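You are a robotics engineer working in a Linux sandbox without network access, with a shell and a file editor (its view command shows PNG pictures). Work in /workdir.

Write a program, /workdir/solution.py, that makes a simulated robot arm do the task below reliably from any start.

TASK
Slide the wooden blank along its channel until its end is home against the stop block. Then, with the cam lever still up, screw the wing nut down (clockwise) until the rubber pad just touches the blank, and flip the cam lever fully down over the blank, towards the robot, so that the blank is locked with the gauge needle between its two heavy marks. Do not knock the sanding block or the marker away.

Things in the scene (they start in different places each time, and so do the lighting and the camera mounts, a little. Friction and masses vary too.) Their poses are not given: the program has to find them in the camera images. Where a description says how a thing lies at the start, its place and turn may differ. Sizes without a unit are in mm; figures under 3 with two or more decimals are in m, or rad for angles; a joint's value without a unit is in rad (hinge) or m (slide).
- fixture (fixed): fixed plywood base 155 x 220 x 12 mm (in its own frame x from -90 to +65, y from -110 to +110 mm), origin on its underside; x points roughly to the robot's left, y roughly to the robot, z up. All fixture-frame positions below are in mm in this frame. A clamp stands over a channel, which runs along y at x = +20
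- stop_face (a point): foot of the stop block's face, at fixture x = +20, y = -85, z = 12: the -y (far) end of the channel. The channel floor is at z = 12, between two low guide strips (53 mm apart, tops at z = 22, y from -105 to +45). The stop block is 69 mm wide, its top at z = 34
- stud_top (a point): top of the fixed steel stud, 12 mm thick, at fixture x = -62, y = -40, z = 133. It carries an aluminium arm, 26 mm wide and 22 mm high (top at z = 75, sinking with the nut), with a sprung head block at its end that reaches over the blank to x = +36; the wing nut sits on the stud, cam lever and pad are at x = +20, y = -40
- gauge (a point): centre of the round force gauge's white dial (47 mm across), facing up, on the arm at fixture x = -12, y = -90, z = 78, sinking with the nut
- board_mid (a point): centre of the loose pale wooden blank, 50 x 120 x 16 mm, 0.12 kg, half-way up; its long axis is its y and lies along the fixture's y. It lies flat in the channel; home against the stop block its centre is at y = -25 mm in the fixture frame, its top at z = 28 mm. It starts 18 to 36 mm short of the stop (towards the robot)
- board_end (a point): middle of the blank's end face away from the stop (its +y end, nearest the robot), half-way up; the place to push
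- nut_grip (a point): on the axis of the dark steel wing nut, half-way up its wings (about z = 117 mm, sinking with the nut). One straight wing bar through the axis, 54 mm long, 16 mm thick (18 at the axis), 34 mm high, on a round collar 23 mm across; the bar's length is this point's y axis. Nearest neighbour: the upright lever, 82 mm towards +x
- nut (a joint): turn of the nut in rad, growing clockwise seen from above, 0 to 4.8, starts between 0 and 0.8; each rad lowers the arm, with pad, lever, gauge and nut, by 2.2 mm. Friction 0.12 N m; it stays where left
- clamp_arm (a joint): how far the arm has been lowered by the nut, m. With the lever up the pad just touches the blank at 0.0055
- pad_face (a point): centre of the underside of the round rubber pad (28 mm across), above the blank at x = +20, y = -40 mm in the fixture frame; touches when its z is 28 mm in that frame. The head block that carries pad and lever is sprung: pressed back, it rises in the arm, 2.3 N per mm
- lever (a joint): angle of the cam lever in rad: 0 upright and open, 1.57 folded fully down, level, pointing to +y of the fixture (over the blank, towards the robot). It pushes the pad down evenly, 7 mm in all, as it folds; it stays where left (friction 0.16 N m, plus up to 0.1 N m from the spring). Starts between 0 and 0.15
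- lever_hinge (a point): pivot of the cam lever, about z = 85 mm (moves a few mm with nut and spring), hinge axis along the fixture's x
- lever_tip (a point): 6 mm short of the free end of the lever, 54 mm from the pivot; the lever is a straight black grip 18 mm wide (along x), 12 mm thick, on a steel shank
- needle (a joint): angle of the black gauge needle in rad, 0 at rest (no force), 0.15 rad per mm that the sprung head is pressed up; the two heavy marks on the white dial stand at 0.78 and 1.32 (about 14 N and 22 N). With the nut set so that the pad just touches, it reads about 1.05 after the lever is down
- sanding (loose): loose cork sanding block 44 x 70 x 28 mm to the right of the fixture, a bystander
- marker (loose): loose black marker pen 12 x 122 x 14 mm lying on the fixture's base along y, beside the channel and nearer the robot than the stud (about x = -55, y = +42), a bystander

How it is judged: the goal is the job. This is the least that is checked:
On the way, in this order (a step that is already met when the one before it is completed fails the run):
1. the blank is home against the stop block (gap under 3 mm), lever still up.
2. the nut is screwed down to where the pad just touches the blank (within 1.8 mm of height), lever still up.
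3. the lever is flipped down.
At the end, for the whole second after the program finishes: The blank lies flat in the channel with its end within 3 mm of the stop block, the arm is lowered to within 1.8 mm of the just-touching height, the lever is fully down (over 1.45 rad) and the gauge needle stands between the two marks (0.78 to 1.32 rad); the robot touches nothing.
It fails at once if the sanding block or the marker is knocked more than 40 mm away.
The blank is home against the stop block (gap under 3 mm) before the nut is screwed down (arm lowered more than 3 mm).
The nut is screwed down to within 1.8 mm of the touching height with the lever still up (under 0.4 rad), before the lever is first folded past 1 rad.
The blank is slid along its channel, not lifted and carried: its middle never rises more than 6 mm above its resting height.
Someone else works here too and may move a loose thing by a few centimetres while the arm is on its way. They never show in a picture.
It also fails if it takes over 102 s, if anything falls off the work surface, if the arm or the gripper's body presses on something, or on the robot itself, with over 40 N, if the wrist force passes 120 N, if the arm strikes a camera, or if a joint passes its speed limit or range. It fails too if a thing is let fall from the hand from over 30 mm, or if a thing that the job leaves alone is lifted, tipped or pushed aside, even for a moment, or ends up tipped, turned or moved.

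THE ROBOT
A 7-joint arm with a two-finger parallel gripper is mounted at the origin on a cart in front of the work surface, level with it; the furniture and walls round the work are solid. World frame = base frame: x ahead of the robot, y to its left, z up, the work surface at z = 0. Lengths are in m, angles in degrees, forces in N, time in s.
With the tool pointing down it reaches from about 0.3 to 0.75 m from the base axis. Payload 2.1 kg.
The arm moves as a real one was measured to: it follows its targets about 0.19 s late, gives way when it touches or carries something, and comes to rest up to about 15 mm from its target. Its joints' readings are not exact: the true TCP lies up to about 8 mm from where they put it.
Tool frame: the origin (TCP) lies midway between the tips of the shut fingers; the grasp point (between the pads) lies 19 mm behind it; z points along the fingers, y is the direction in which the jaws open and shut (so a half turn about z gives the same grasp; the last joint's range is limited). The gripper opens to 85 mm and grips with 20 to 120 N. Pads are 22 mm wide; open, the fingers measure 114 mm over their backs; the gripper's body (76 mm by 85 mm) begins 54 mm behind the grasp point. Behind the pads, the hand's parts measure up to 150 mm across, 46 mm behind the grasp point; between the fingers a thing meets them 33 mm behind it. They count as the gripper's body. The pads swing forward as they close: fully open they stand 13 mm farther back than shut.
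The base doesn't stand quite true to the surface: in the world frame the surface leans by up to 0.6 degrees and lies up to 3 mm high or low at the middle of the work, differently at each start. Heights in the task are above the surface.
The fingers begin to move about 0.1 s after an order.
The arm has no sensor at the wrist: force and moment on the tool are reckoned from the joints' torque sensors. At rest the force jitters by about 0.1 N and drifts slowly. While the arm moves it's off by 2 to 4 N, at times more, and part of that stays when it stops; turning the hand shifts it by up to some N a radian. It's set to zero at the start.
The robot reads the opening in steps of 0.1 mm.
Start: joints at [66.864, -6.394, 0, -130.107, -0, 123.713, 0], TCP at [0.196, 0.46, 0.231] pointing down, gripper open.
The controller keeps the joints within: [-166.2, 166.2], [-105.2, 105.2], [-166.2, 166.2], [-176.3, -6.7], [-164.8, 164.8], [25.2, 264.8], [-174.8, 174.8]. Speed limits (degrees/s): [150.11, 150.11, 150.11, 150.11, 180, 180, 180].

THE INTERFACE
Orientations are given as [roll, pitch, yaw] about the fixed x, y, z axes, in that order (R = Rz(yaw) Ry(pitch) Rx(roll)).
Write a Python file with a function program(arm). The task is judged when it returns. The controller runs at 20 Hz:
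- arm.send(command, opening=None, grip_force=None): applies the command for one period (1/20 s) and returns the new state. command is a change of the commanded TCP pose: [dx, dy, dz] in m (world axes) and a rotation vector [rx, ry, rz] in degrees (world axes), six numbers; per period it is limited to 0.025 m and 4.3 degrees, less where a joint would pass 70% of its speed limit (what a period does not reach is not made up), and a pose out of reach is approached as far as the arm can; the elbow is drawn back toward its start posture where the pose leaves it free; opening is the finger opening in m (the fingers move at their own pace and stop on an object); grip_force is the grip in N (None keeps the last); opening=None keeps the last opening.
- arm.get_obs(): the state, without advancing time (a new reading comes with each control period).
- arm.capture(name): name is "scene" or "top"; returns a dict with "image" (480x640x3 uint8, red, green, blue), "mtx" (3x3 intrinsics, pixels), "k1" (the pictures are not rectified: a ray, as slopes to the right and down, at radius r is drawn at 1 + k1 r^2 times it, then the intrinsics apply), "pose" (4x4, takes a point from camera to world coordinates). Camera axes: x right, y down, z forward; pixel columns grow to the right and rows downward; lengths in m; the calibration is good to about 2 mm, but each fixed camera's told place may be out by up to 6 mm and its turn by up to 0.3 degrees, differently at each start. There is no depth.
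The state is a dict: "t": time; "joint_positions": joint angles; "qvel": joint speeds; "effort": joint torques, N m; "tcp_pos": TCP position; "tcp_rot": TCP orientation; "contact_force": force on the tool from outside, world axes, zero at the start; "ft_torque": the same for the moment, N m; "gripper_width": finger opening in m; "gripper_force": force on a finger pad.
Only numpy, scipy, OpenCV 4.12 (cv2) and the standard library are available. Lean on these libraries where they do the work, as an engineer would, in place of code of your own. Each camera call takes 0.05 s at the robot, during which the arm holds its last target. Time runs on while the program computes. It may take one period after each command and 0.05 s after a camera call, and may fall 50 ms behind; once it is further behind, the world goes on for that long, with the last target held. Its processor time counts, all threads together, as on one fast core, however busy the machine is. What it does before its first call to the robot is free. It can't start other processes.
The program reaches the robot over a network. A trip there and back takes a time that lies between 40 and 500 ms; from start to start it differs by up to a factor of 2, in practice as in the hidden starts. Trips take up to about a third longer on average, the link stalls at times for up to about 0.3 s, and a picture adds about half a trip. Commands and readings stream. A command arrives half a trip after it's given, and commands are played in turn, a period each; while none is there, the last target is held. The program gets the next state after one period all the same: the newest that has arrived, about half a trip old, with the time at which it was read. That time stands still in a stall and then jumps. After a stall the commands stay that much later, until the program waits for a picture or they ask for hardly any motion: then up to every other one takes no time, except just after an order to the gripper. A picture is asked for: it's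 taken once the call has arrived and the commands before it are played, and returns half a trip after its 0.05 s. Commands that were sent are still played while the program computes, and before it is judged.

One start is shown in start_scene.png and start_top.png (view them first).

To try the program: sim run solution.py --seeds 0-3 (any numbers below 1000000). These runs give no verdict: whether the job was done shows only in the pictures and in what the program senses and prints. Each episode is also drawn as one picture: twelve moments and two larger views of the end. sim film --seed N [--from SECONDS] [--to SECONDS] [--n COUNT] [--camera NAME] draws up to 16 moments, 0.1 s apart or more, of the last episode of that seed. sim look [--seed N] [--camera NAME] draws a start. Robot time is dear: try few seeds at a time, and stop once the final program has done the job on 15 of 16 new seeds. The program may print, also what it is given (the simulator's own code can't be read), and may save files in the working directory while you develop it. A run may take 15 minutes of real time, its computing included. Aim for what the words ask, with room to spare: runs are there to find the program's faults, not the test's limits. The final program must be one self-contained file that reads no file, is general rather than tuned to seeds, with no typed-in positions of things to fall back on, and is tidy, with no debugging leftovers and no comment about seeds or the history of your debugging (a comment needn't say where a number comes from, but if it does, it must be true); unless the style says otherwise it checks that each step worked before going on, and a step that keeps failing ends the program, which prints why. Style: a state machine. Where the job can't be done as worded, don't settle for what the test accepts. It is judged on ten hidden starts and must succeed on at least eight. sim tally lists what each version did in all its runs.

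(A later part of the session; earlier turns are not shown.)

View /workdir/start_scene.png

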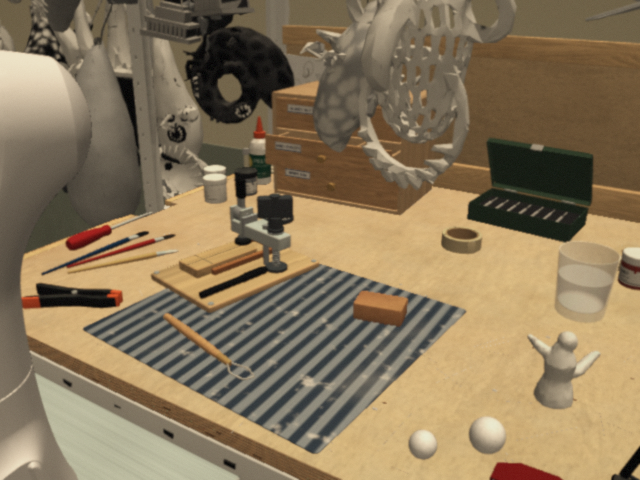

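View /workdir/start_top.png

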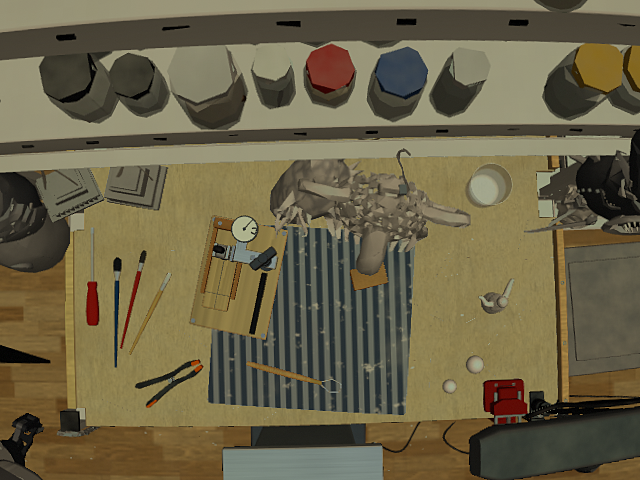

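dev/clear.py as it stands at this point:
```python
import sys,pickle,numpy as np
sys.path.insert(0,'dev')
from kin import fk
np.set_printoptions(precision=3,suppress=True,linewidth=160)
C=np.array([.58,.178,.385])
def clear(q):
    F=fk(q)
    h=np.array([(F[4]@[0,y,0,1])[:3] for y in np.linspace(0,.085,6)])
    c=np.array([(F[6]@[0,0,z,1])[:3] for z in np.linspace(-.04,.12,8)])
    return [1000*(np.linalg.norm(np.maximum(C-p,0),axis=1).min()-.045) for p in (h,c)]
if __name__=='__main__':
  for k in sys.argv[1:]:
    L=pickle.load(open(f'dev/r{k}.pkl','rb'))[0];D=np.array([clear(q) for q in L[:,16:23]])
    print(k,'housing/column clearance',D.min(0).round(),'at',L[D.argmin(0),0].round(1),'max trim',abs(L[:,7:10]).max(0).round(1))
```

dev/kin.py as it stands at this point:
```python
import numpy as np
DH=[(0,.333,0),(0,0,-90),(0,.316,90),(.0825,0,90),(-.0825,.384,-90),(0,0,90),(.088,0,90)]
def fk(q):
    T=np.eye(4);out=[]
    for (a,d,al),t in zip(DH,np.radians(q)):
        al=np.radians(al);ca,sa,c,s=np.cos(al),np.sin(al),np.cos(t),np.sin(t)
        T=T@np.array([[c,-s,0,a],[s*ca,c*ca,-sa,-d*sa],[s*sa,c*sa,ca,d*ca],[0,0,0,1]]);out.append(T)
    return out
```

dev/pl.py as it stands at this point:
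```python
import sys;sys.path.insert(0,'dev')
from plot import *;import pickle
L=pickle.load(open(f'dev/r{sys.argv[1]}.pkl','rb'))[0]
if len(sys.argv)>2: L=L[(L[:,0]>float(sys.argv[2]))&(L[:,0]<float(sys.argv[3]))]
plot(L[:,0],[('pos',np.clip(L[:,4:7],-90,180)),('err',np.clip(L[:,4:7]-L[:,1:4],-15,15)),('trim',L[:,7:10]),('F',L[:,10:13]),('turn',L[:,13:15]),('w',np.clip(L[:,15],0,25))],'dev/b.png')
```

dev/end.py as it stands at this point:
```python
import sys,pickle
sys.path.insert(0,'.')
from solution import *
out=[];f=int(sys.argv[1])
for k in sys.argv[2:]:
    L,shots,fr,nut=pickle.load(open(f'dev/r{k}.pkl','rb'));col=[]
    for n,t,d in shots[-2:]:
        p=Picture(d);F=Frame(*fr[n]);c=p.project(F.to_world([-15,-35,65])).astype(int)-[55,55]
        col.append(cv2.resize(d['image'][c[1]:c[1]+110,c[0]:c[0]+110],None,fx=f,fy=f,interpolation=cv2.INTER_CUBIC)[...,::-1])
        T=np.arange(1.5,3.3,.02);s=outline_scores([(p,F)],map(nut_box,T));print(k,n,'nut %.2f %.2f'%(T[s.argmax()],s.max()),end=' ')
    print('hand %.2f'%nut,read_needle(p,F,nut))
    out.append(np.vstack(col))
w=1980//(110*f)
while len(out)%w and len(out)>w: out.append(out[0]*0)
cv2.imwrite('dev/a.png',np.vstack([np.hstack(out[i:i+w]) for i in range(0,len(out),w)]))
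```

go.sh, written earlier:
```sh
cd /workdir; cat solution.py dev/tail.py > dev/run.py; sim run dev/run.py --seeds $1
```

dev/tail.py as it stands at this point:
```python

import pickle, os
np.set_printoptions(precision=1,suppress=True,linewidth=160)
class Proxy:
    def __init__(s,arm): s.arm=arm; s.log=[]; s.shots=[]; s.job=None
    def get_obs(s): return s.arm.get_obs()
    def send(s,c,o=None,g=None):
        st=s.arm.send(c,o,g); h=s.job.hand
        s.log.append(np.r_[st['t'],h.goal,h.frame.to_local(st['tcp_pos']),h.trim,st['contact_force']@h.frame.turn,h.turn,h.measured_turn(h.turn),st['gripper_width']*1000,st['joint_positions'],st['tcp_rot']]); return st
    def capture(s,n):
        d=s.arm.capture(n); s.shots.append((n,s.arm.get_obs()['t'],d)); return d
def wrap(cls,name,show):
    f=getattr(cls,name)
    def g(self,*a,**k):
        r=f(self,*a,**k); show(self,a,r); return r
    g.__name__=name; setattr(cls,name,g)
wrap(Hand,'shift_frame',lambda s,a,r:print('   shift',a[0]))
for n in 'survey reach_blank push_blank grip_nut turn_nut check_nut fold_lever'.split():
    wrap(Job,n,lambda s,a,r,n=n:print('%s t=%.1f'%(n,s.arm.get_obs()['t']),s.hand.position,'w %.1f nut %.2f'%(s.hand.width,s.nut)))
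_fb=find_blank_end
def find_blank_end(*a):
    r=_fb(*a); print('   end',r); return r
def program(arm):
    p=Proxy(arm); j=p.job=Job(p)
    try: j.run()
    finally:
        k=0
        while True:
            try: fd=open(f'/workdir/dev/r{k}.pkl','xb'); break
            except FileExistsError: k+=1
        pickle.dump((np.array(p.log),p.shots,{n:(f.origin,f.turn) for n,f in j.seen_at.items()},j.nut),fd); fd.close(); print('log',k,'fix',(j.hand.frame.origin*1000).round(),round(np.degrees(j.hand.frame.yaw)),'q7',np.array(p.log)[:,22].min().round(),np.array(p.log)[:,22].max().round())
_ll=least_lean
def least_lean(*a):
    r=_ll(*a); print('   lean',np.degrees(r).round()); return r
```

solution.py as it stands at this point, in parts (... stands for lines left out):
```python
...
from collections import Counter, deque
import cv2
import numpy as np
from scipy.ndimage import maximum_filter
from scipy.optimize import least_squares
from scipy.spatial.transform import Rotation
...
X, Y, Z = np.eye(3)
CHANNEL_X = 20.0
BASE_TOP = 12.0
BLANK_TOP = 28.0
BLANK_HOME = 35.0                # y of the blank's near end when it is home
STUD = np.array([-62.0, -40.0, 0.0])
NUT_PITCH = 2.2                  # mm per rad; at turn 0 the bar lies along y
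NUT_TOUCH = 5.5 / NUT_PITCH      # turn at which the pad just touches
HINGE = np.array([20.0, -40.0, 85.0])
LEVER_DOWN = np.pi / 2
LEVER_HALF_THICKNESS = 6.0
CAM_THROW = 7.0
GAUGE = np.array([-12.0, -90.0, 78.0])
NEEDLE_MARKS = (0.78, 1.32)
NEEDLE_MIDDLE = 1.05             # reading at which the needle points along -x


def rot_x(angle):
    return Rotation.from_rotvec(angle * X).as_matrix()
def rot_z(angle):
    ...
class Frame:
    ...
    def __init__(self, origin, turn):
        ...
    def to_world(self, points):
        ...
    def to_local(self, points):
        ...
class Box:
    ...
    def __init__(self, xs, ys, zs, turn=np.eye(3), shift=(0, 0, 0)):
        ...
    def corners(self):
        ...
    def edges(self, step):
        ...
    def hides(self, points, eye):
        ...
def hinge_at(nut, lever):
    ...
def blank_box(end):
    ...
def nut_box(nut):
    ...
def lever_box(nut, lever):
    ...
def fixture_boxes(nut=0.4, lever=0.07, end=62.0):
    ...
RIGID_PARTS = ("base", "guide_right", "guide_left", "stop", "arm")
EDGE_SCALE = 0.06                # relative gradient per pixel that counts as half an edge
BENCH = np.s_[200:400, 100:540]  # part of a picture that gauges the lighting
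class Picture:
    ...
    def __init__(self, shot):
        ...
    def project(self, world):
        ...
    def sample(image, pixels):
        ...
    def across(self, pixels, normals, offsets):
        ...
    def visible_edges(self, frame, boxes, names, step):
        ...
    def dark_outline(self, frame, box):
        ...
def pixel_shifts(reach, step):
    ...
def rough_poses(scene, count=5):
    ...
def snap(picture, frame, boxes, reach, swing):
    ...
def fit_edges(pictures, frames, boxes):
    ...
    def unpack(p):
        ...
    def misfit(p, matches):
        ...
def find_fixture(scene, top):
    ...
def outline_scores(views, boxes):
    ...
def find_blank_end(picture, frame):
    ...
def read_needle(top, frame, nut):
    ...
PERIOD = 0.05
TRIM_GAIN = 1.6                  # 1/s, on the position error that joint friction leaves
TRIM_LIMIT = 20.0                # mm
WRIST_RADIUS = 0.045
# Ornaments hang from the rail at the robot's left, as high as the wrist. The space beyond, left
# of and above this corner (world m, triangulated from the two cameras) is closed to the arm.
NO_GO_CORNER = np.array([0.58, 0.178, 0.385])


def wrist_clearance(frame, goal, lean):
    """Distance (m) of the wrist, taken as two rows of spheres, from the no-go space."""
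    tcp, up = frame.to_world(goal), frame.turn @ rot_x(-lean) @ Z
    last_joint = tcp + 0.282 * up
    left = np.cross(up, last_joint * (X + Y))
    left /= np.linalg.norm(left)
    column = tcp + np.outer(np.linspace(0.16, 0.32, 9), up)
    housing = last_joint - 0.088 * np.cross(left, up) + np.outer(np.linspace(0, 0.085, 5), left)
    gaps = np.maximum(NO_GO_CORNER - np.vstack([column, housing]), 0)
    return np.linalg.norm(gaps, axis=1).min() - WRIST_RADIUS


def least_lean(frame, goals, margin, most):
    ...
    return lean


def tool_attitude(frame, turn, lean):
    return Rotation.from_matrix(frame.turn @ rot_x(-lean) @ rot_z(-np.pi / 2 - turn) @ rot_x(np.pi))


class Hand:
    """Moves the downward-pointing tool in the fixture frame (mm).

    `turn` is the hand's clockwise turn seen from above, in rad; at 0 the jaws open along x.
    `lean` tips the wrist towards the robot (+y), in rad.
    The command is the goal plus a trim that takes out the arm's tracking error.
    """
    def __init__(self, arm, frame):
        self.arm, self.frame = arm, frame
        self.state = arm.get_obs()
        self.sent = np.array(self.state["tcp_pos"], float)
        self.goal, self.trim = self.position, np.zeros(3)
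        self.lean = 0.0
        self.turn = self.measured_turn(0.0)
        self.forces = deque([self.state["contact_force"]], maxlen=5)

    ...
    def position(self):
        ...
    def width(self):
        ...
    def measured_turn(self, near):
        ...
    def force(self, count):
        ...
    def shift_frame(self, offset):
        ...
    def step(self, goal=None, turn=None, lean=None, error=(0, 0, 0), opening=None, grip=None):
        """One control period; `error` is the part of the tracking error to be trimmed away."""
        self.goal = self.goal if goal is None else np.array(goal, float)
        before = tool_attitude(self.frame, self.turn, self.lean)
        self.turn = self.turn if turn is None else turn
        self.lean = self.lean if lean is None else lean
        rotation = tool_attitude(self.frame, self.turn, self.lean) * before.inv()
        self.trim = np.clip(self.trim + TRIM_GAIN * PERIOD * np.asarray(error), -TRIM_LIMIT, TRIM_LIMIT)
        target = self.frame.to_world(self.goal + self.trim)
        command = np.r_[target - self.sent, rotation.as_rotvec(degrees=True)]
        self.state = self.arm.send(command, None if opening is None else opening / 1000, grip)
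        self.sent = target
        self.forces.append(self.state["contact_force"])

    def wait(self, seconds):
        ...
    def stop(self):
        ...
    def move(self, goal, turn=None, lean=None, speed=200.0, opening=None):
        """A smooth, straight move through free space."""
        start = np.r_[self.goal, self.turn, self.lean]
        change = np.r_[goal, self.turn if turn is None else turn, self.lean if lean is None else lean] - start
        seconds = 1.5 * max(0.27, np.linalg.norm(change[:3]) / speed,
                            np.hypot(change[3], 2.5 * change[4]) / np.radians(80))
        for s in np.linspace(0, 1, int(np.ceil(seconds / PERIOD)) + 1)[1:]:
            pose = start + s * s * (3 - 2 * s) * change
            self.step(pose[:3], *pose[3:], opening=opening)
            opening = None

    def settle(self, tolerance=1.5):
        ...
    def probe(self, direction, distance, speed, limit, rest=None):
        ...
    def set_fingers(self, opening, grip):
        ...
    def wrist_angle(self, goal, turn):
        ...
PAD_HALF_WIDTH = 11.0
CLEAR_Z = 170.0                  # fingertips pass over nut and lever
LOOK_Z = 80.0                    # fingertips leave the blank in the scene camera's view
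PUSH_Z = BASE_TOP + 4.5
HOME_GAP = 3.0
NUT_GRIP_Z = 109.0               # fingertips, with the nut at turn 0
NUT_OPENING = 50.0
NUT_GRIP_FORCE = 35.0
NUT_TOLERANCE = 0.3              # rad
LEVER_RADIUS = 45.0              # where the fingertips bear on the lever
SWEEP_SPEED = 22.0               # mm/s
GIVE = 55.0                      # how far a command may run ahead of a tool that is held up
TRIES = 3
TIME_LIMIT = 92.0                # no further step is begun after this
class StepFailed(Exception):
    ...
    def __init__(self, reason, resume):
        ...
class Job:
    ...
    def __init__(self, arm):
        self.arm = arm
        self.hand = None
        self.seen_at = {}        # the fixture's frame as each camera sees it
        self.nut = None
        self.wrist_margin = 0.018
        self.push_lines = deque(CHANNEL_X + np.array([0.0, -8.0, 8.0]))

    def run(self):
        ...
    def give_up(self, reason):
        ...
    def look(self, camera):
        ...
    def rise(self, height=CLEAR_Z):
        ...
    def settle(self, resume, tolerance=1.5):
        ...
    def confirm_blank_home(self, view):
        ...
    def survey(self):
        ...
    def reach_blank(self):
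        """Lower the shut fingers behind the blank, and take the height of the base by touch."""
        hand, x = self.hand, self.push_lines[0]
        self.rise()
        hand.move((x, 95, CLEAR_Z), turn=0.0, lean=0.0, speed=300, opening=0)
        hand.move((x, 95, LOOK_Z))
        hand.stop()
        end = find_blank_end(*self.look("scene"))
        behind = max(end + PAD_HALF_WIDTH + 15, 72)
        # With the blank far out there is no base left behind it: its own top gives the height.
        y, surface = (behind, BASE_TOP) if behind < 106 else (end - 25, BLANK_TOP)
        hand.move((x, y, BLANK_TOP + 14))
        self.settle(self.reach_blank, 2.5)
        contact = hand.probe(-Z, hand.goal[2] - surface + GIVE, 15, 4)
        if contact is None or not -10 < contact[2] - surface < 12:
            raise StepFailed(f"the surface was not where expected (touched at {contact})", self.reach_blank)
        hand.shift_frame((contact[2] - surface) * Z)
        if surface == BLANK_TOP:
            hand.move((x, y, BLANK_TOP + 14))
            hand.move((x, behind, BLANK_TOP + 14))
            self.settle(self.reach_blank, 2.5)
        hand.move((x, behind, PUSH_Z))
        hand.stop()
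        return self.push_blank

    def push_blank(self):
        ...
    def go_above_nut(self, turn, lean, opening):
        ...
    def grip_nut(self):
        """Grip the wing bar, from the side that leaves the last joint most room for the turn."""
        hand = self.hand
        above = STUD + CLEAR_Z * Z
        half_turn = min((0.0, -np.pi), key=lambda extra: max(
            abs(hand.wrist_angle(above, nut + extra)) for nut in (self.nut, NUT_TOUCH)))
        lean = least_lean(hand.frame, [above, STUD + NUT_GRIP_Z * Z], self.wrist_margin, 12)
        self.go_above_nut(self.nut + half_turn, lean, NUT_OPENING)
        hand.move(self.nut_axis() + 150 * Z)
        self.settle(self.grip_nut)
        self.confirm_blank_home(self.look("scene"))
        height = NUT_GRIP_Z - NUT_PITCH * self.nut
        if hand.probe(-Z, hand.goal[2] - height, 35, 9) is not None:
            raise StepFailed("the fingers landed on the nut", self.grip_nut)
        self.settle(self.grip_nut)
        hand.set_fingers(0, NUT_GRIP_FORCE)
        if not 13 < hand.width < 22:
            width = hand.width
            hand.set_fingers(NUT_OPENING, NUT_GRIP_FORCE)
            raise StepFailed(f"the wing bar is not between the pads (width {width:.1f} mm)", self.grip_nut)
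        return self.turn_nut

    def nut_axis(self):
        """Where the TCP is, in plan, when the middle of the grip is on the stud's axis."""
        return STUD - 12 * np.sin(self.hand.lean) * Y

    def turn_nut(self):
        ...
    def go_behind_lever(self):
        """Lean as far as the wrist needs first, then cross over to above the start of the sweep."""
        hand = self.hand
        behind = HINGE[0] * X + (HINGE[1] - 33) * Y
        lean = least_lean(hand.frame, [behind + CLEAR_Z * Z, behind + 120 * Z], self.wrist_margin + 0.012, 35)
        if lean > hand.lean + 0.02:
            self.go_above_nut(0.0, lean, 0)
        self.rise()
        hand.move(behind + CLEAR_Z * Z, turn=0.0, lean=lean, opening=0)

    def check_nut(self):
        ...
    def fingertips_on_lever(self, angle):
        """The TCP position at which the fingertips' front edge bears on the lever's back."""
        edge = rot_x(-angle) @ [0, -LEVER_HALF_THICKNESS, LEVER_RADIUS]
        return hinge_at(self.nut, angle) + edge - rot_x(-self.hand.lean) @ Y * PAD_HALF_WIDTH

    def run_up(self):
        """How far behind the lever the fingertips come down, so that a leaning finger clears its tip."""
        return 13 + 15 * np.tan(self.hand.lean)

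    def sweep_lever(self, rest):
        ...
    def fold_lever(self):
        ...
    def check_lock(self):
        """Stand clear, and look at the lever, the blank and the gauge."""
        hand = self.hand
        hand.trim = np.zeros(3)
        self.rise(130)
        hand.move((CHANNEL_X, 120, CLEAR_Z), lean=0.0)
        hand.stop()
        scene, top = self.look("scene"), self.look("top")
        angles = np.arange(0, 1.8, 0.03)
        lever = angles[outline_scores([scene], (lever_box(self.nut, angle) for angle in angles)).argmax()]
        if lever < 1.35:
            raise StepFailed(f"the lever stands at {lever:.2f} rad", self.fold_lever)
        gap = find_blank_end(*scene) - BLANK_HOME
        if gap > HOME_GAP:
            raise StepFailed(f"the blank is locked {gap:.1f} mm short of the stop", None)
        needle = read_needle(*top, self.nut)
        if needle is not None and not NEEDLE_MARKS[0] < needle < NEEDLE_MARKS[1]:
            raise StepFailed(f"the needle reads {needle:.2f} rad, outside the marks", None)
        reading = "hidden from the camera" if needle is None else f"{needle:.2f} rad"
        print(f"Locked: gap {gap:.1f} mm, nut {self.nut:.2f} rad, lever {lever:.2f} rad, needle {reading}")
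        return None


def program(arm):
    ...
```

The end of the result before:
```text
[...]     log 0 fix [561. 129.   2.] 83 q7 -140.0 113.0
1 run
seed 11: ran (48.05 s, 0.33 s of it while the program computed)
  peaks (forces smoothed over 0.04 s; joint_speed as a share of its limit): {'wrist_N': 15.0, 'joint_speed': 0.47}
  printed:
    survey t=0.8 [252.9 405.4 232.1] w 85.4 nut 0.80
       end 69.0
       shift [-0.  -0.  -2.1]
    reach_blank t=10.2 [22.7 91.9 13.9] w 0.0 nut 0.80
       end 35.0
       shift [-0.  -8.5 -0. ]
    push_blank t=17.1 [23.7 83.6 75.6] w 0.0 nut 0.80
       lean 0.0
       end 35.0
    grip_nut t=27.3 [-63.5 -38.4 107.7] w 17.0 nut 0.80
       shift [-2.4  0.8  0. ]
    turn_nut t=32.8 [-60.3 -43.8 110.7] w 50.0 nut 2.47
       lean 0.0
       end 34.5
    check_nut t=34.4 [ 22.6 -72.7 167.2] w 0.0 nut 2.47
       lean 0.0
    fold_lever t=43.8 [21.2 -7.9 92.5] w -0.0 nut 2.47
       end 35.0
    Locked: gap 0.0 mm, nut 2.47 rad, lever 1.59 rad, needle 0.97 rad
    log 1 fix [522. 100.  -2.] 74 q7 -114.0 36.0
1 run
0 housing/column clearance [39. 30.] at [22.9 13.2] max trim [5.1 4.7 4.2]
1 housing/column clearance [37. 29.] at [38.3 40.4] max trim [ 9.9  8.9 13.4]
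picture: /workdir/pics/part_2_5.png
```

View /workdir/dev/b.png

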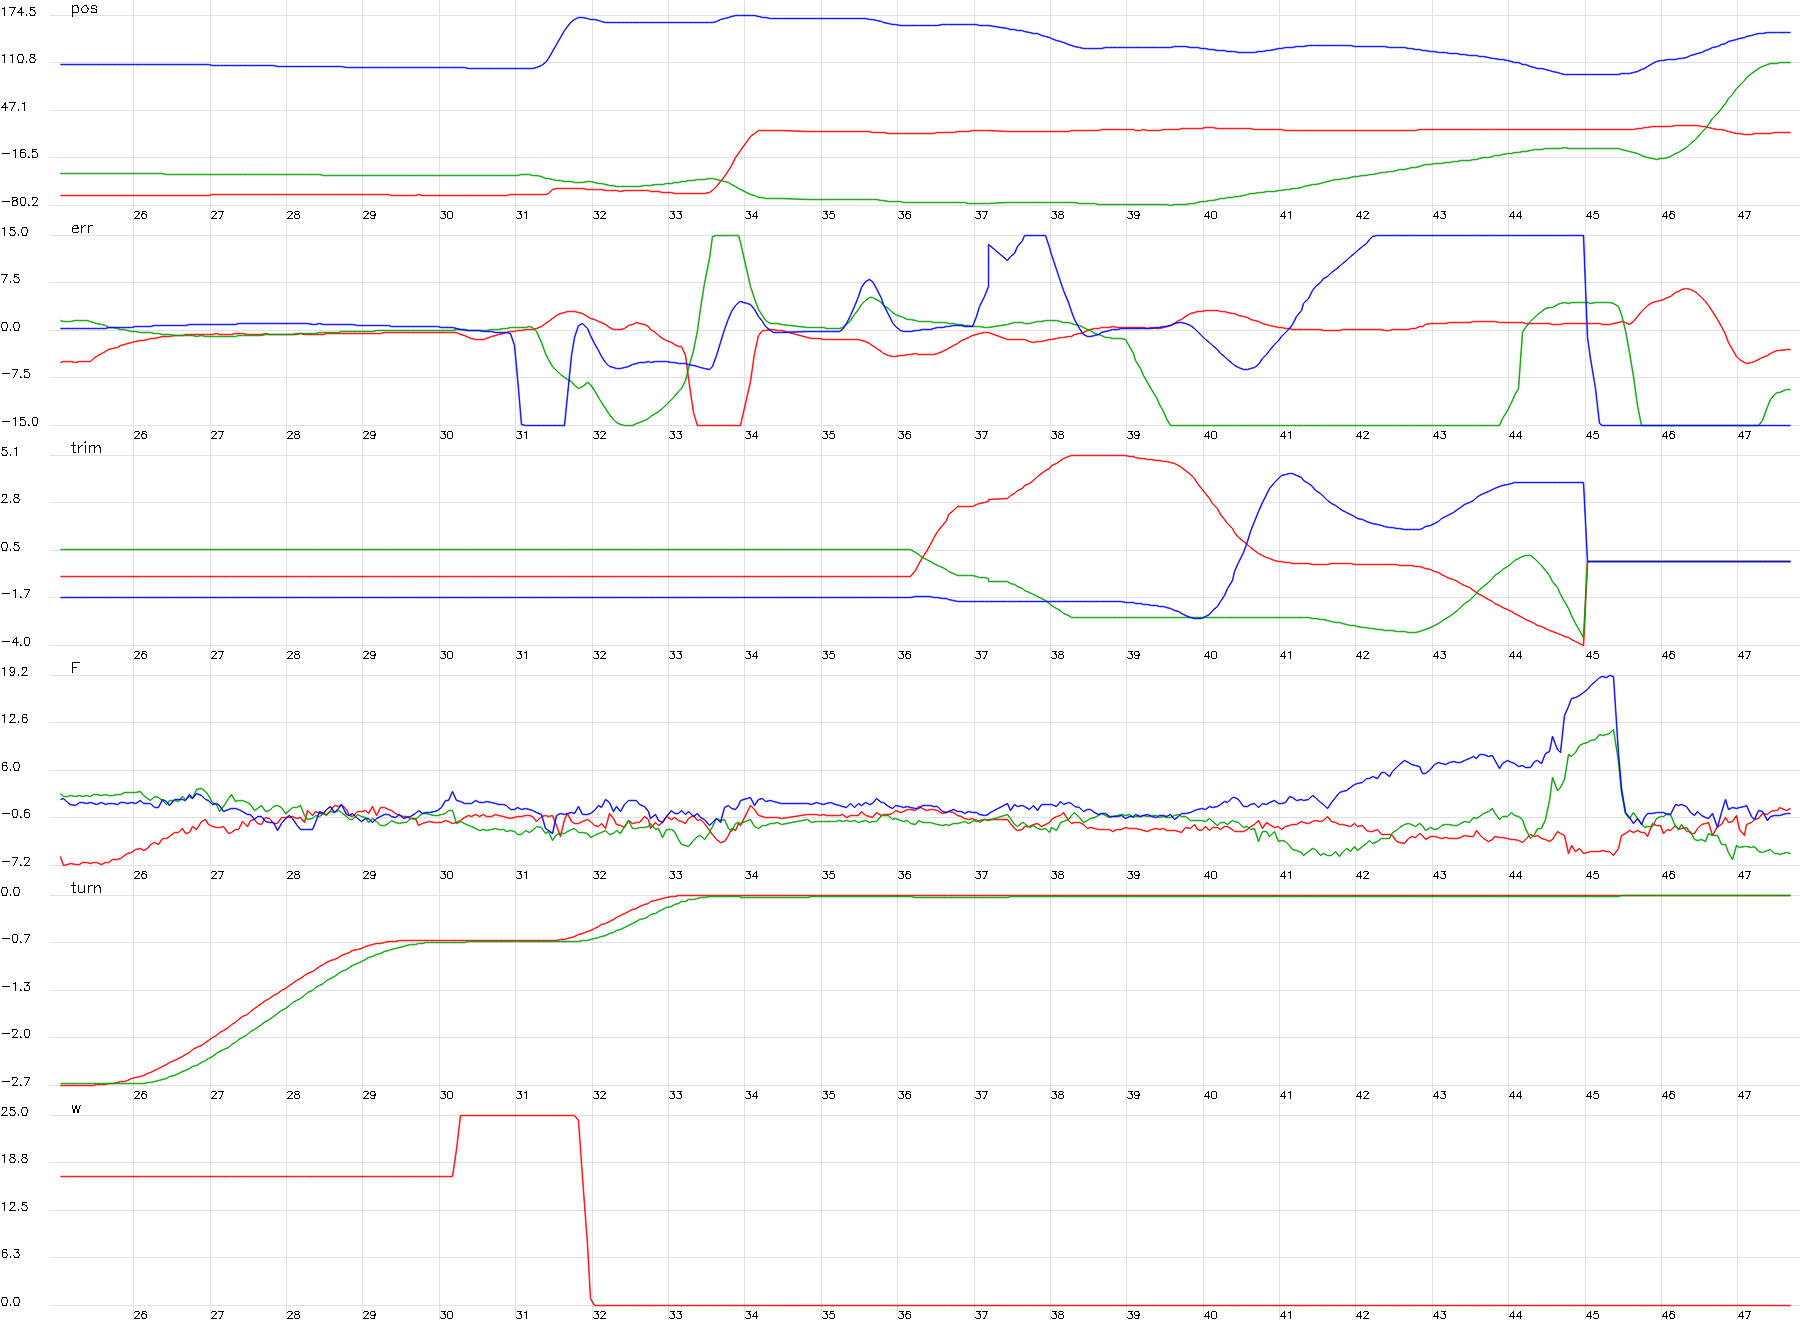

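```bash
cd /workdir; python3 - <<'E'
import pickle,numpy as np
np.set_printoptions(precision=1,suppress=True,linewidth=200)
L=pickle.load(open('dev/r0.pkl','rb'))[0]
for r in np.vstack([L[(L[:,0]>31)&(L[:,0]<44.5)][::14],L[L[:,0]>44.5][::4]]): print(r[0].round(2),r[1:4],r[4:7],r[16:23],r[23:])
E
```

View /workdir/pics/part_2_5.png

```text
31.02 [-66.5 -40.4 110.4] [-66.6 -40.  102.9] [  11.5   19.7   -5.7 -116.     3.5  135.1  -26.4] [-179.4    0.2   30. ]
31.73 [-60.9 -40.8 170. ] [-58.  -48.9 166. ] [  10.5   14.5   -4.8 -113.6    2.4  129.3  -25.5] [-179.9   -1.5   29.9]
32.42 [-61.6 -40.3 170. ] [-61.2 -55.5 164.1] [  10.8   10.    -4.4 -123.8   -3.1  145.1   -8.3] [175.4 -10.7  17.6]
33.13 [-62. -40. 170.] [-64.5 -49.7 164.8] [  13.7    5.1  -10.6 -138.7  -38.2  171.8   42.4] [176.4 -30.2  -1.5]
33.83 [ 18.8 -72.5 170. ] [-26.9 -52.5 172.9] [  16.7    6.1  -11.7 -136.4  -54.9  173.6   64.7] [-180.   -34.5   -6.2]
34.82 [ 20. -73. 170.] [ 18.9 -72.6 169.7] [  19.4   10.9   -9.7 -130.   -51.9  170.6   65.8] [-179.9  -34.5   -6.1]
35.53 [ 20.  -76.9 163.1] [ 18.4 -72.8 169.9] [  19.9   10.9  -10.2 -130.   -51.7  170.6   65.8] [-179.9  -34.5   -6.3]
36.23 [ 20.  -78.2 160.7] [ 16.2 -76.8 160.6] [  21.2   12.5  -11.6 -129.1  -51.7  170.6   65.9] [179.3 -34.1  -6. ]
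36.92 [ 20.  -78.2 160.7] [ 18.9 -77.6 161.3] [  22.3   12.7  -12.5 -128.9  -51.4  170.6   65.9] [179.3 -34.3  -6. ]
37.63 [ 20.  -78.2 139. ] [ 18.5 -77.1 153.1] [  23.7   13.7  -13.9 -128.6  -51.2  170.6   66.6] [179.  -33.8  -6.3]
38.32 [ 20.  -78.2 130.7] [ 19.2 -77.3 132.3] [  26.7   16.6  -17.3 -127.9  -53.3  172.6   70. ] [179.2 -33.5  -6.9]
39.03 [ 20.  -77.1 130.7] [ 20.4 -79.7 130.9] [  28.3   17.3  -18.9 -127.4  -53.3  173.    70.2] [178.9 -33.8  -6.6]
39.72 [ 20.  -61.7 130.7] [ 21.7 -79.8 131.9] [  30.5   17.4  -21.  -127.5  -53.3  173.3   70.6] [178.7 -34.1  -6.5]
40.42 [ 20.  -46.3 130.7] [ 22.5 -69.1 125.1] [  33.8   17.4  -24.2 -128.8  -56.1  174.2   74.1] [178.7 -34.   -6.6]
41.12 [ 20.  -30.9 130.7] [ 20.2 -59.2 131. ] [  35.3   15.5  -25.8 -130.5  -59.7  174.3   77.3] [178.9 -34.5  -6.6]
41.82 [ 20.  -16.9 122.7] [ 20.  -45.  133.2] [  35.3   13.4  -25.8 -132.5  -64.9  174.3   81.9] [179.4 -34.7  -6.6]
42.52 [ 20.   -5.3 112.6] [ 20.1 -34.  131. ] [  35.3   12.4  -25.8 -133.3  -72.4  174.3   89.2] [179.7 -35.3  -6.7]
43.22 [20.   1.1 98.3] [ 21.1 -22.8 123.3] [  33.6   12.2  -23.8 -133.8  -79.9  174.3   96.6] [-179.9  -35.5   -6.8]
43.92 [20.   1.4 82.5] [ 21.2 -12.6 114.2] [  30.2   12.2  -20.4 -134.1  -87.5  174.3  103.9] [-179.3  -35.6   -6.9]
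44.53 [20.  -8.2 70. ] [21.  -4.7 99.8] [  26.6   13.3  -16.5 -133.9  -92.9  174.1  109.4] [-179.1  -35.    -7. ]
44.72 [20.  -8.2 66. ] [21.  -3.8 94.9] [  25.2   13.9  -15.2 -133.6  -93.3  174.1  109.8] [-179.1  -34.6   -6.9]
44.93 [20.  -8.2 62. ] [21.  -3.9 94.8] [  23.8   13.9  -13.9 -133.4  -94.9  174.1  111. ] [-178.9  -34.7   -6.9]
45.13 [ 20.   -8.2 103.9] [21.  -3.9 94.7] [  22.4   13.9  -12.5 -133.3  -96.3  174.1  112.2] [-178.6  -34.9   -6.9]
45.32 [ 20.   -8.2 125.5] [20.9 -3.9 94.6] [  21.1   13.9  -11.2 -133.1  -97.6  174.1  113.3] [-178.3  -35.    -6.9]
45.52 [ 20.   -6.7 130.4] [21.1 -6.8 95.9] [  20.3   13.9  -10.4 -133.1  -94.7  173.6  110.7] [-178.4  -34.8   -7.5]
45.73 [ 20.    3.7 133.7] [ 22.9 -13.4 101. ] [  19.5   13.7   -9.4 -133.1  -87.   173.   103.1] [-178.9  -34.1   -7.5]
45.93 [ 20.   21.6 139.3] [ 24.5 -18.6 111.8] [  18.8   12.7   -8.7 -133.3  -82.5  172.7   98.3] [-178.9  -34.3   -7.4]
46.12 [ 20.   44.  146.3] [ 25.3 -14.7 114.7] [  18.    11.7   -7.4 -134.7  -74.8  172.4   91. ] [-178.8  -32.8   -7.7]
46.32 [ 20.   67.9 153.7] [ 26.5  -2.8 118.1] [  16.1    9.5   -3.9 -137.7  -57.1  170.5   74.8] [-178.9  -28.9   -8. ]
46.52 [ 20.   90.3 160.7] [ 25.2  16.5 124.4] [  14.7    6.1    0.3 -140.2  -36.7  165.6   57. ] [-179.5  -23.5   -8. ]
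46.73 [ 20.  108.2 166.3] [ 21.7  42.7 132.7] [  14.6    2.4    2.9 -141.2  -20.1  157.7   43.1] [179.8 -17.   -7.9]
46.92 [ 20.  118.6 169.6] [ 17.   67.8 139.7] [  14.9   -0.4    3.7 -141.2  -10.8  150.2   35.4] [179.5 -11.1  -7.8]
47.12 [ 20. 120. 170.] [ 14.8  90.6 145.1] [  15.6   -2.3    3.7 -140.9   -5.4  143.6   31.3] [179.4  -6.1  -7.8]
47.32 [ 20. 120. 170.] [ 15.7 105.7 150.1] [  16.    -3.2    3.7 -140.1   -2.3  138.8   29.1] [179.4  -2.5  -7.7]
47.52 [ 20. 120. 170.] [ 16.8 110.1 151.5] [  16.1   -3.4    3.7 -139.7   -1.3  137.3   28.4] [179.5  -1.4  -7.6]
```

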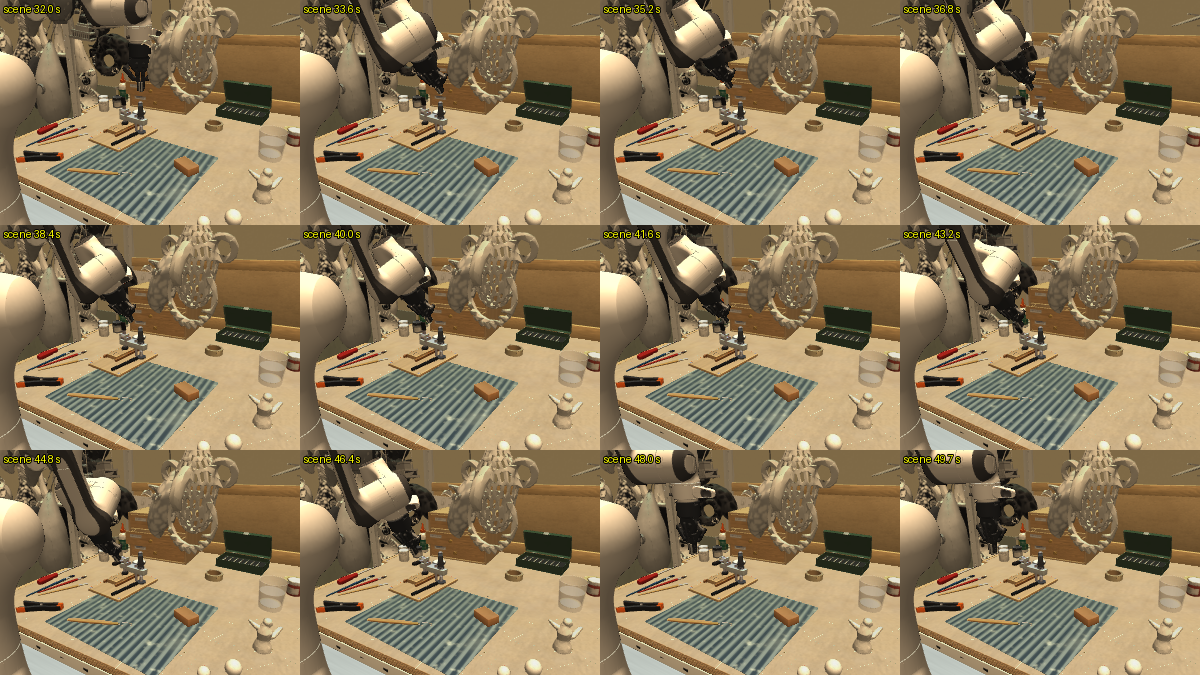

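```bash
cd /workdir; python3 - <<'E'
s=open('solution.py').read()
def rep(a,b):
    global s
    assert s.count(a)==1,a
    s=s.replace(a,b)
a=s.index("def wrist_clearance");b=s.index("class Hand")
s=s[:a]+'''def leaning(lean):
    """The rotation, in fixture axes, that tips the wrist towards the robot (+y) and to its right (-x)."""
    back, right = lean
    return Rotation.from_rotvec([-back, -right, 0]).as_matrix()


def tool_attitude(frame, turn, lean):
    return Rotation.from_matrix(frame.turn @ leaning(lean) @ rot_z(-np.pi / 2 - turn) @ rot_x(np.pi))


def wrist_clearance(frame, goal, up):
    """Distance (m) of the wrist, taken as two rows of spheres, from the no-go space."""
    tcp = frame.to_world(goal)
    last_joint = tcp + 0.282 * up
    forearm = last_joint * (X + Y) / np.hypot(*last_joint[:2]) - 0.8 * Z
    left = np.cross(up, forearm)
    left /= np.linalg.norm(left)
    column = tcp + np.outer(np.linspace(0.16, 0.32, 9), up)
    housing = last_joint - 0.088 * np.cross(left, up) + np.outer(np.linspace(0, 0.085, 5), left)
    gaps = np.maximum(NO_GO_CORNER - np.vstack([column, housing]), 0)
    return np.linalg.norm(gaps, axis=1).min() - WRIST_RADIUS


def least_lean(frame, goals, margin, most_back, most_right):
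    """The smallest lean within the limits (degrees) that keeps the wrist `margin` m clear at
    all the goals, or else the one that comes nearest to it."""
    def merit(lean):
        up = frame.turn @ leaning(lean) @ Z
        return min(margin, *(wrist_clearance(frame, goal, up) for goal in goals)), -np.hypot(*lean)

    return max((np.radians([back, right]) for back in range(0, most_back + 1, 2)
                for right in range(0, most_right + 1, 2)), key=merit)


'''+s[b:]
rep("`lean` tips the wrist towards the robot (+y), in rad.","`lean` tips the wrist back and to the right, in rad.")
rep("self.lean = 0.0","self.lean = np.zeros(2)")
rep("self.lean = self.lean if lean is None else lean","self.lean = self.lean if lean is None else np.array(lean, float)")
rep("np.hypot(change[3], 2.5 * change[4]) / np.radians(80))","np.linalg.norm(change[3:] * [1, 3, 3]) / np.radians(80))")
rep("self.step(pose[:3], *pose[3:], opening=opening)","self.step(pose[:3], pose[3], pose[4:], opening=opening)")
s=s.replace("lean=0.0","lean=(0, 0)")
rep("self.wrist_margin, 12)","self.wrist_margin, 10, 0)")
rep("np.sin(self.hand.lean) * Y","np.sin(self.hand.lean[0]) * Y")
rep('''        behind = HINGE[0] * X + (HINGE[1] - 33) * Y
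        lean = least_lean(hand.frame, [behind + CLEAR_Z * Z, behind + 120 * Z], self.wrist_margin + 0.012, 35)
        if lean > hand.lean + 0.02:
''','''        behind = HINGE * (X + Y) - 33 * Y
        # More lean backwards would straighten the wrist; more to the right would near the nut.
        lean = least_lean(hand.frame, [behind + CLEAR_Z * Z, behind + 120 * Z], self.wrist_margin + 0.01, 14, 22)
        if np.any(lean > hand.lean + 0.02):
''')
rep('''        return hinge_at(self.nut, angle) + edge - rot_x(-self.hand.lean) @ Y * PAD_HALF_WIDTH''',
'''        back, right = self.hand.lean
        ride = LEVER_HALF_WIDTH * np.tan(right) * Z
        return hinge_at(self.nut, angle) + edge - rot_x(-back) @ Y * PAD_HALF_WIDTH + ride''')
rep("LEVER_HALF_THICKNESS = 6.0\n","LEVER_HALF_THICKNESS = 6.0\nLEVER_HALF_WIDTH = 9.0\n")
rep("np.tan(self.hand.lean)","np.tan(self.hand.lean[0])")
rep('''        hand.trim = np.zeros(3)
        self.rise(130)
''','''        self.rise(135)
''')
open('solution.py','w').write(s)
E
cat > dev/ik.py <<'E'
import sys,time;sys.path.insert(0,'.');sys.path.insert(0,'dev')
from solution import *
from clear import clear
from kin import fk
def ik(F,p,turn,lean,q):
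    R=tool_attitude(F,turn,lean).as_matrix();P=F.to_world(p)
    def r(x):
        T=fk(x)[6];return np.r_[(T@[0,0,.2807,1])[:3]-P,(T[:3,2]-R[:,2])*.3,x[2]*1e-3,x[6]*1e-3]
    return least_squares(r,q).x
for x,y in ((.58,.145),(.56,.135),(.58,.09),(.53,.14),(.58,0)):
  for yaw in (72,90,108):
    F=Frame([x,y,0],rot_z(np.radians(yaw)));t=time.time()
    n=least_lean(F,[STUD+170*Z,STUD+109*Z],.018,10,0);l=least_lean(F,[(20,-73,170),(20,-73,120)],.028,14,22);o=(0,0);t=time.time()-t
    W=[(20,95,170,*o),(20,46,16,*o),(20,85,170,*o),(-62,50,170,*n),(-62,-40,170,*n),(-62,-40,104,*n),(-62,-40,170,*n),(-62,-40,170,*l),(20,-73,170,*l),(20,-75,125,*l),(20,-5,92,*l),(20,-5,135,*l),(20,120,170,*o)]
    W=np.array(W,float);q=np.array([10,10,0,-130,0,135,0.]);c=[];Q=[]
    for a,b in zip(W,W[1:]):
        m=999
        for p in np.linspace(a,b,5):
            q=ik(F,p[:3],0,p[3:],q);m=min(m,*clear(q));Q.append(q)
        c.append(m)
    Q=np.array(Q);print(x,y,yaw,'lean',np.degrees([*n,*l]).round(),np.round(c).astype(int),'q5',abs(Q[:,4]).max().round(),'q6',Q[:,5].max().round(),'%.2fs'%t)
E
python3 dev/ik.py
```

```text
0.58 0.145 72 lean [ 0.  0. 10. 14.] [ 5  3 28 40 40 40 40 30 29 29 32 27] q5 19.0 q6 161.0 0.02s
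0.58 0.145 90 lean [ 2.  0. 14. 16.] [15 13 40 27 27 27 27 27 19 19 52 48] q5 37.0 q6 160.0 0.01s
0.58 0.145 108 lean [ 6.  0. 14. 14.] [25 23 51 26 25 25 26 13 10 10 51 51] q5 34.0 q6 153.0 0.02s
0.56 0.135 72 lean [ 0.  0.  6. 10.] [25 23 50 61 61 61 61 30 30 30 31 31] q5 12.0 q6 154.0 0.02s
0.56 0.135 90 lean [ 0.  0. 10. 14.] [37 35 61 39 39 39 39 30 27 27 55 55] q5 28.0 q6 156.0 0.02s
0.56 0.135 108 lean [ 0.  0. 14. 16.] [47 45 69 20 20 20 20 27 19 19 70 73] q5 39.0 q6 152.0 0.02s
0.58 0.09 72 lean [ 0.  0. 10.  0.] [27 25 41 60 60 60 60 29 29 19 20 20] q5 10.0 q6 151.0 0.01s
0.58 0.09 90 lean [ 0.  0. 10.  2.] [45 43 64 41 41 41 41 30 28 28 41 41] q5 3.0 q6 154.0 0.02s
0.58 0.09 108 lean [ 0.  0. 12.  4.] [62 60 84 22 22 22 22 30 30 30 64 64] q5 14.0 q6 156.0 0.01s
0.53 0.14 72 lean [ 0.  0.  0. 10.] [55 52 79 69 69 69 69 32 32 32 36 36] q5 16.0 q6 153.0 0.01s
0.53 0.14 90 lean [ 0.  0.  4. 16.] [64 63 86 55 55 55 55 32 27 27 61 61] q5 29.0 q6 154.0 0.01s
0.53 0.14 108 lean [ 0.  0. 12. 18.] [71 70 88 40 40 40 40 29 29 35 84 84] q5 40.0 q6 155.0 0.02s
0.58 0 72 lean [0. 0. 0. 0.] [105 105 107 120 120 120 120  52  52  51  67  67] q5 0.0 q6 151.0 0.02s
0.58 0 90 lean [0. 0. 0. 0.] [124 123 134 107 107 107 107  33  32  32  70  70] q5 0.0 q6 152.0 0.02s
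0.58 0 108 lean [0. 0. 4. 0.] [138 136 142  91  91  91  91  32  30  30  89  89] q5 2.0 q6 152.0 0.01s
```

```bash
cd /workdir; mv dev/r*.pkl dev/old/; sh dev/go.sh 5 | grep -v drawn
cat solution.py dev/tail.py | sed 's/if behind < 106 else/if behind < 80 else/; s/np.array(\[0.0, -8.0, 8.0\])/np.array([17.0, 0.0, 8.0])/; s/r=_ll(\*a); print/r=np.radians([8,0] if a[-1]==0 else a[-2:]); print/' > dev/force.py; sim run dev/force.py --seeds 9; python3 dev/clear.py 0 1; python3 dev/pl.py 1; python3 dev/end.py 6 0 1
```

View /workdir/dev/b.png

```text
seed 5: ran (50.71 s, 0.73 s of it while the program computed)
  peaks (forces smoothed over 0.04 s; joint_speed as a share of its limit): {'wrist_N': 18.55, 'joint_speed': 0.45}
  printed:
    survey t=1.2 [276.3 399.9 232.2] w 85.4 nut 0.45
       end 59.0
       shift [0.  0.  2.4]
    reach_blank t=10.1 [21.9 81.8 14. ] w 0.0 nut 0.45
       end 34.5
       shift [-0.  -4.3 -0. ]
    push_blank t=15.5 [21.7 78.1 75.5] w 0.0 nut 0.45
       lean [0. 0.]
       end 34.5
    grip_nut t=25.4 [-67.  -38.6 108.3] w 16.9 nut 0.45
       shift [-5.6  0.4  0. ]
    turn_nut t=31.4 [-59.5 -45.5 116. ] w 50.0 nut 2.48
       lean [ 8. 12.]
       end 34.5
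    check_nut t=34.1 [ 20.3 -69.8 169. ] w 0.0 nut 2.48
       lean [ 8. 12.]
    fold_lever t=46.7 [20.5 -3.2 93. ] w -0.0 nut 2.48
       end 34.5
    Locked: gap -0.5 mm, nut 2.48 rad, lever 1.53 rad, needle 0.96 rad
    log 0 fix [561. 129.   2.] 83 q7 -140.0 26.0
1 run
seed 9: ran (64.74 s, 0.68 s of it while the program computed)
  peaks (forces smoothed over 0.04 s; joint_speed as a share of its limit): {'wrist_N': 21.71, 'joint_speed': 0.49}
  printed:
    survey t=1.0 [418.1 259.4 232.2] w 85.4 nut 0.10
       end 68.0
       shift [0.  0.  0.6]
    reach_blank t=11.4 [36.1 99.5 21.6] w 0.0 nut 0.10
       end 35.0
       shift [-0.  -1.6 -0. ]
    push_blank t=18.0 [38.3 78.6 77.1] w 0.0 nut 0.10
       lean [8. 0.]
       end 35.0
    grip_nut t=26.2 [-66.5 -42.8 108.6] w 17.2 nut 0.10
       shift [-4.3  1.5  0. ]
    turn_nut t=32.7 [-60.  -45.2 117.1] w 50.0 nut 2.48
       lean [14. 22.]
       end 35.0
    check_nut t=37.4 [ 23.5 -66.5 169.3] w 0.0 nut 2.48
       lean [14. 22.]
    fold_lever: the lever did not reach its stop (held up at [20.9 -3.4 93.8])
       lean [14. 22.]
    fold_lever t=60.2 [20.2 -6.4 94.1] w -0.0 nut 2.48
       end 35.0
    Locked: gap 0.0 mm, nut 2.48 rad, lever 1.50 rad, needle 0.97 rad
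    log 1 fix [522.  86.   1.] 100 q7 -47.0 134.0
seed 9 drawn, picture: /workdir/pics/film_28_9.png
1 run
0 housing/column clearance [27. 30.] at [39.9 13.2] max trim [3.  4.7 4.2]
1 housing/column clearance [58. 75.] at [42.1  8.5] max trim [ 5.9 14.4 20. ]
0 scene nut 2.50 0.45 0 top nut 2.48 0.43 hand 2.48 0.9612131132695062
1 scene nut 2.62 0.49 1 top nut 2.62 0.53 hand 2.48 0.9697029772668754
```

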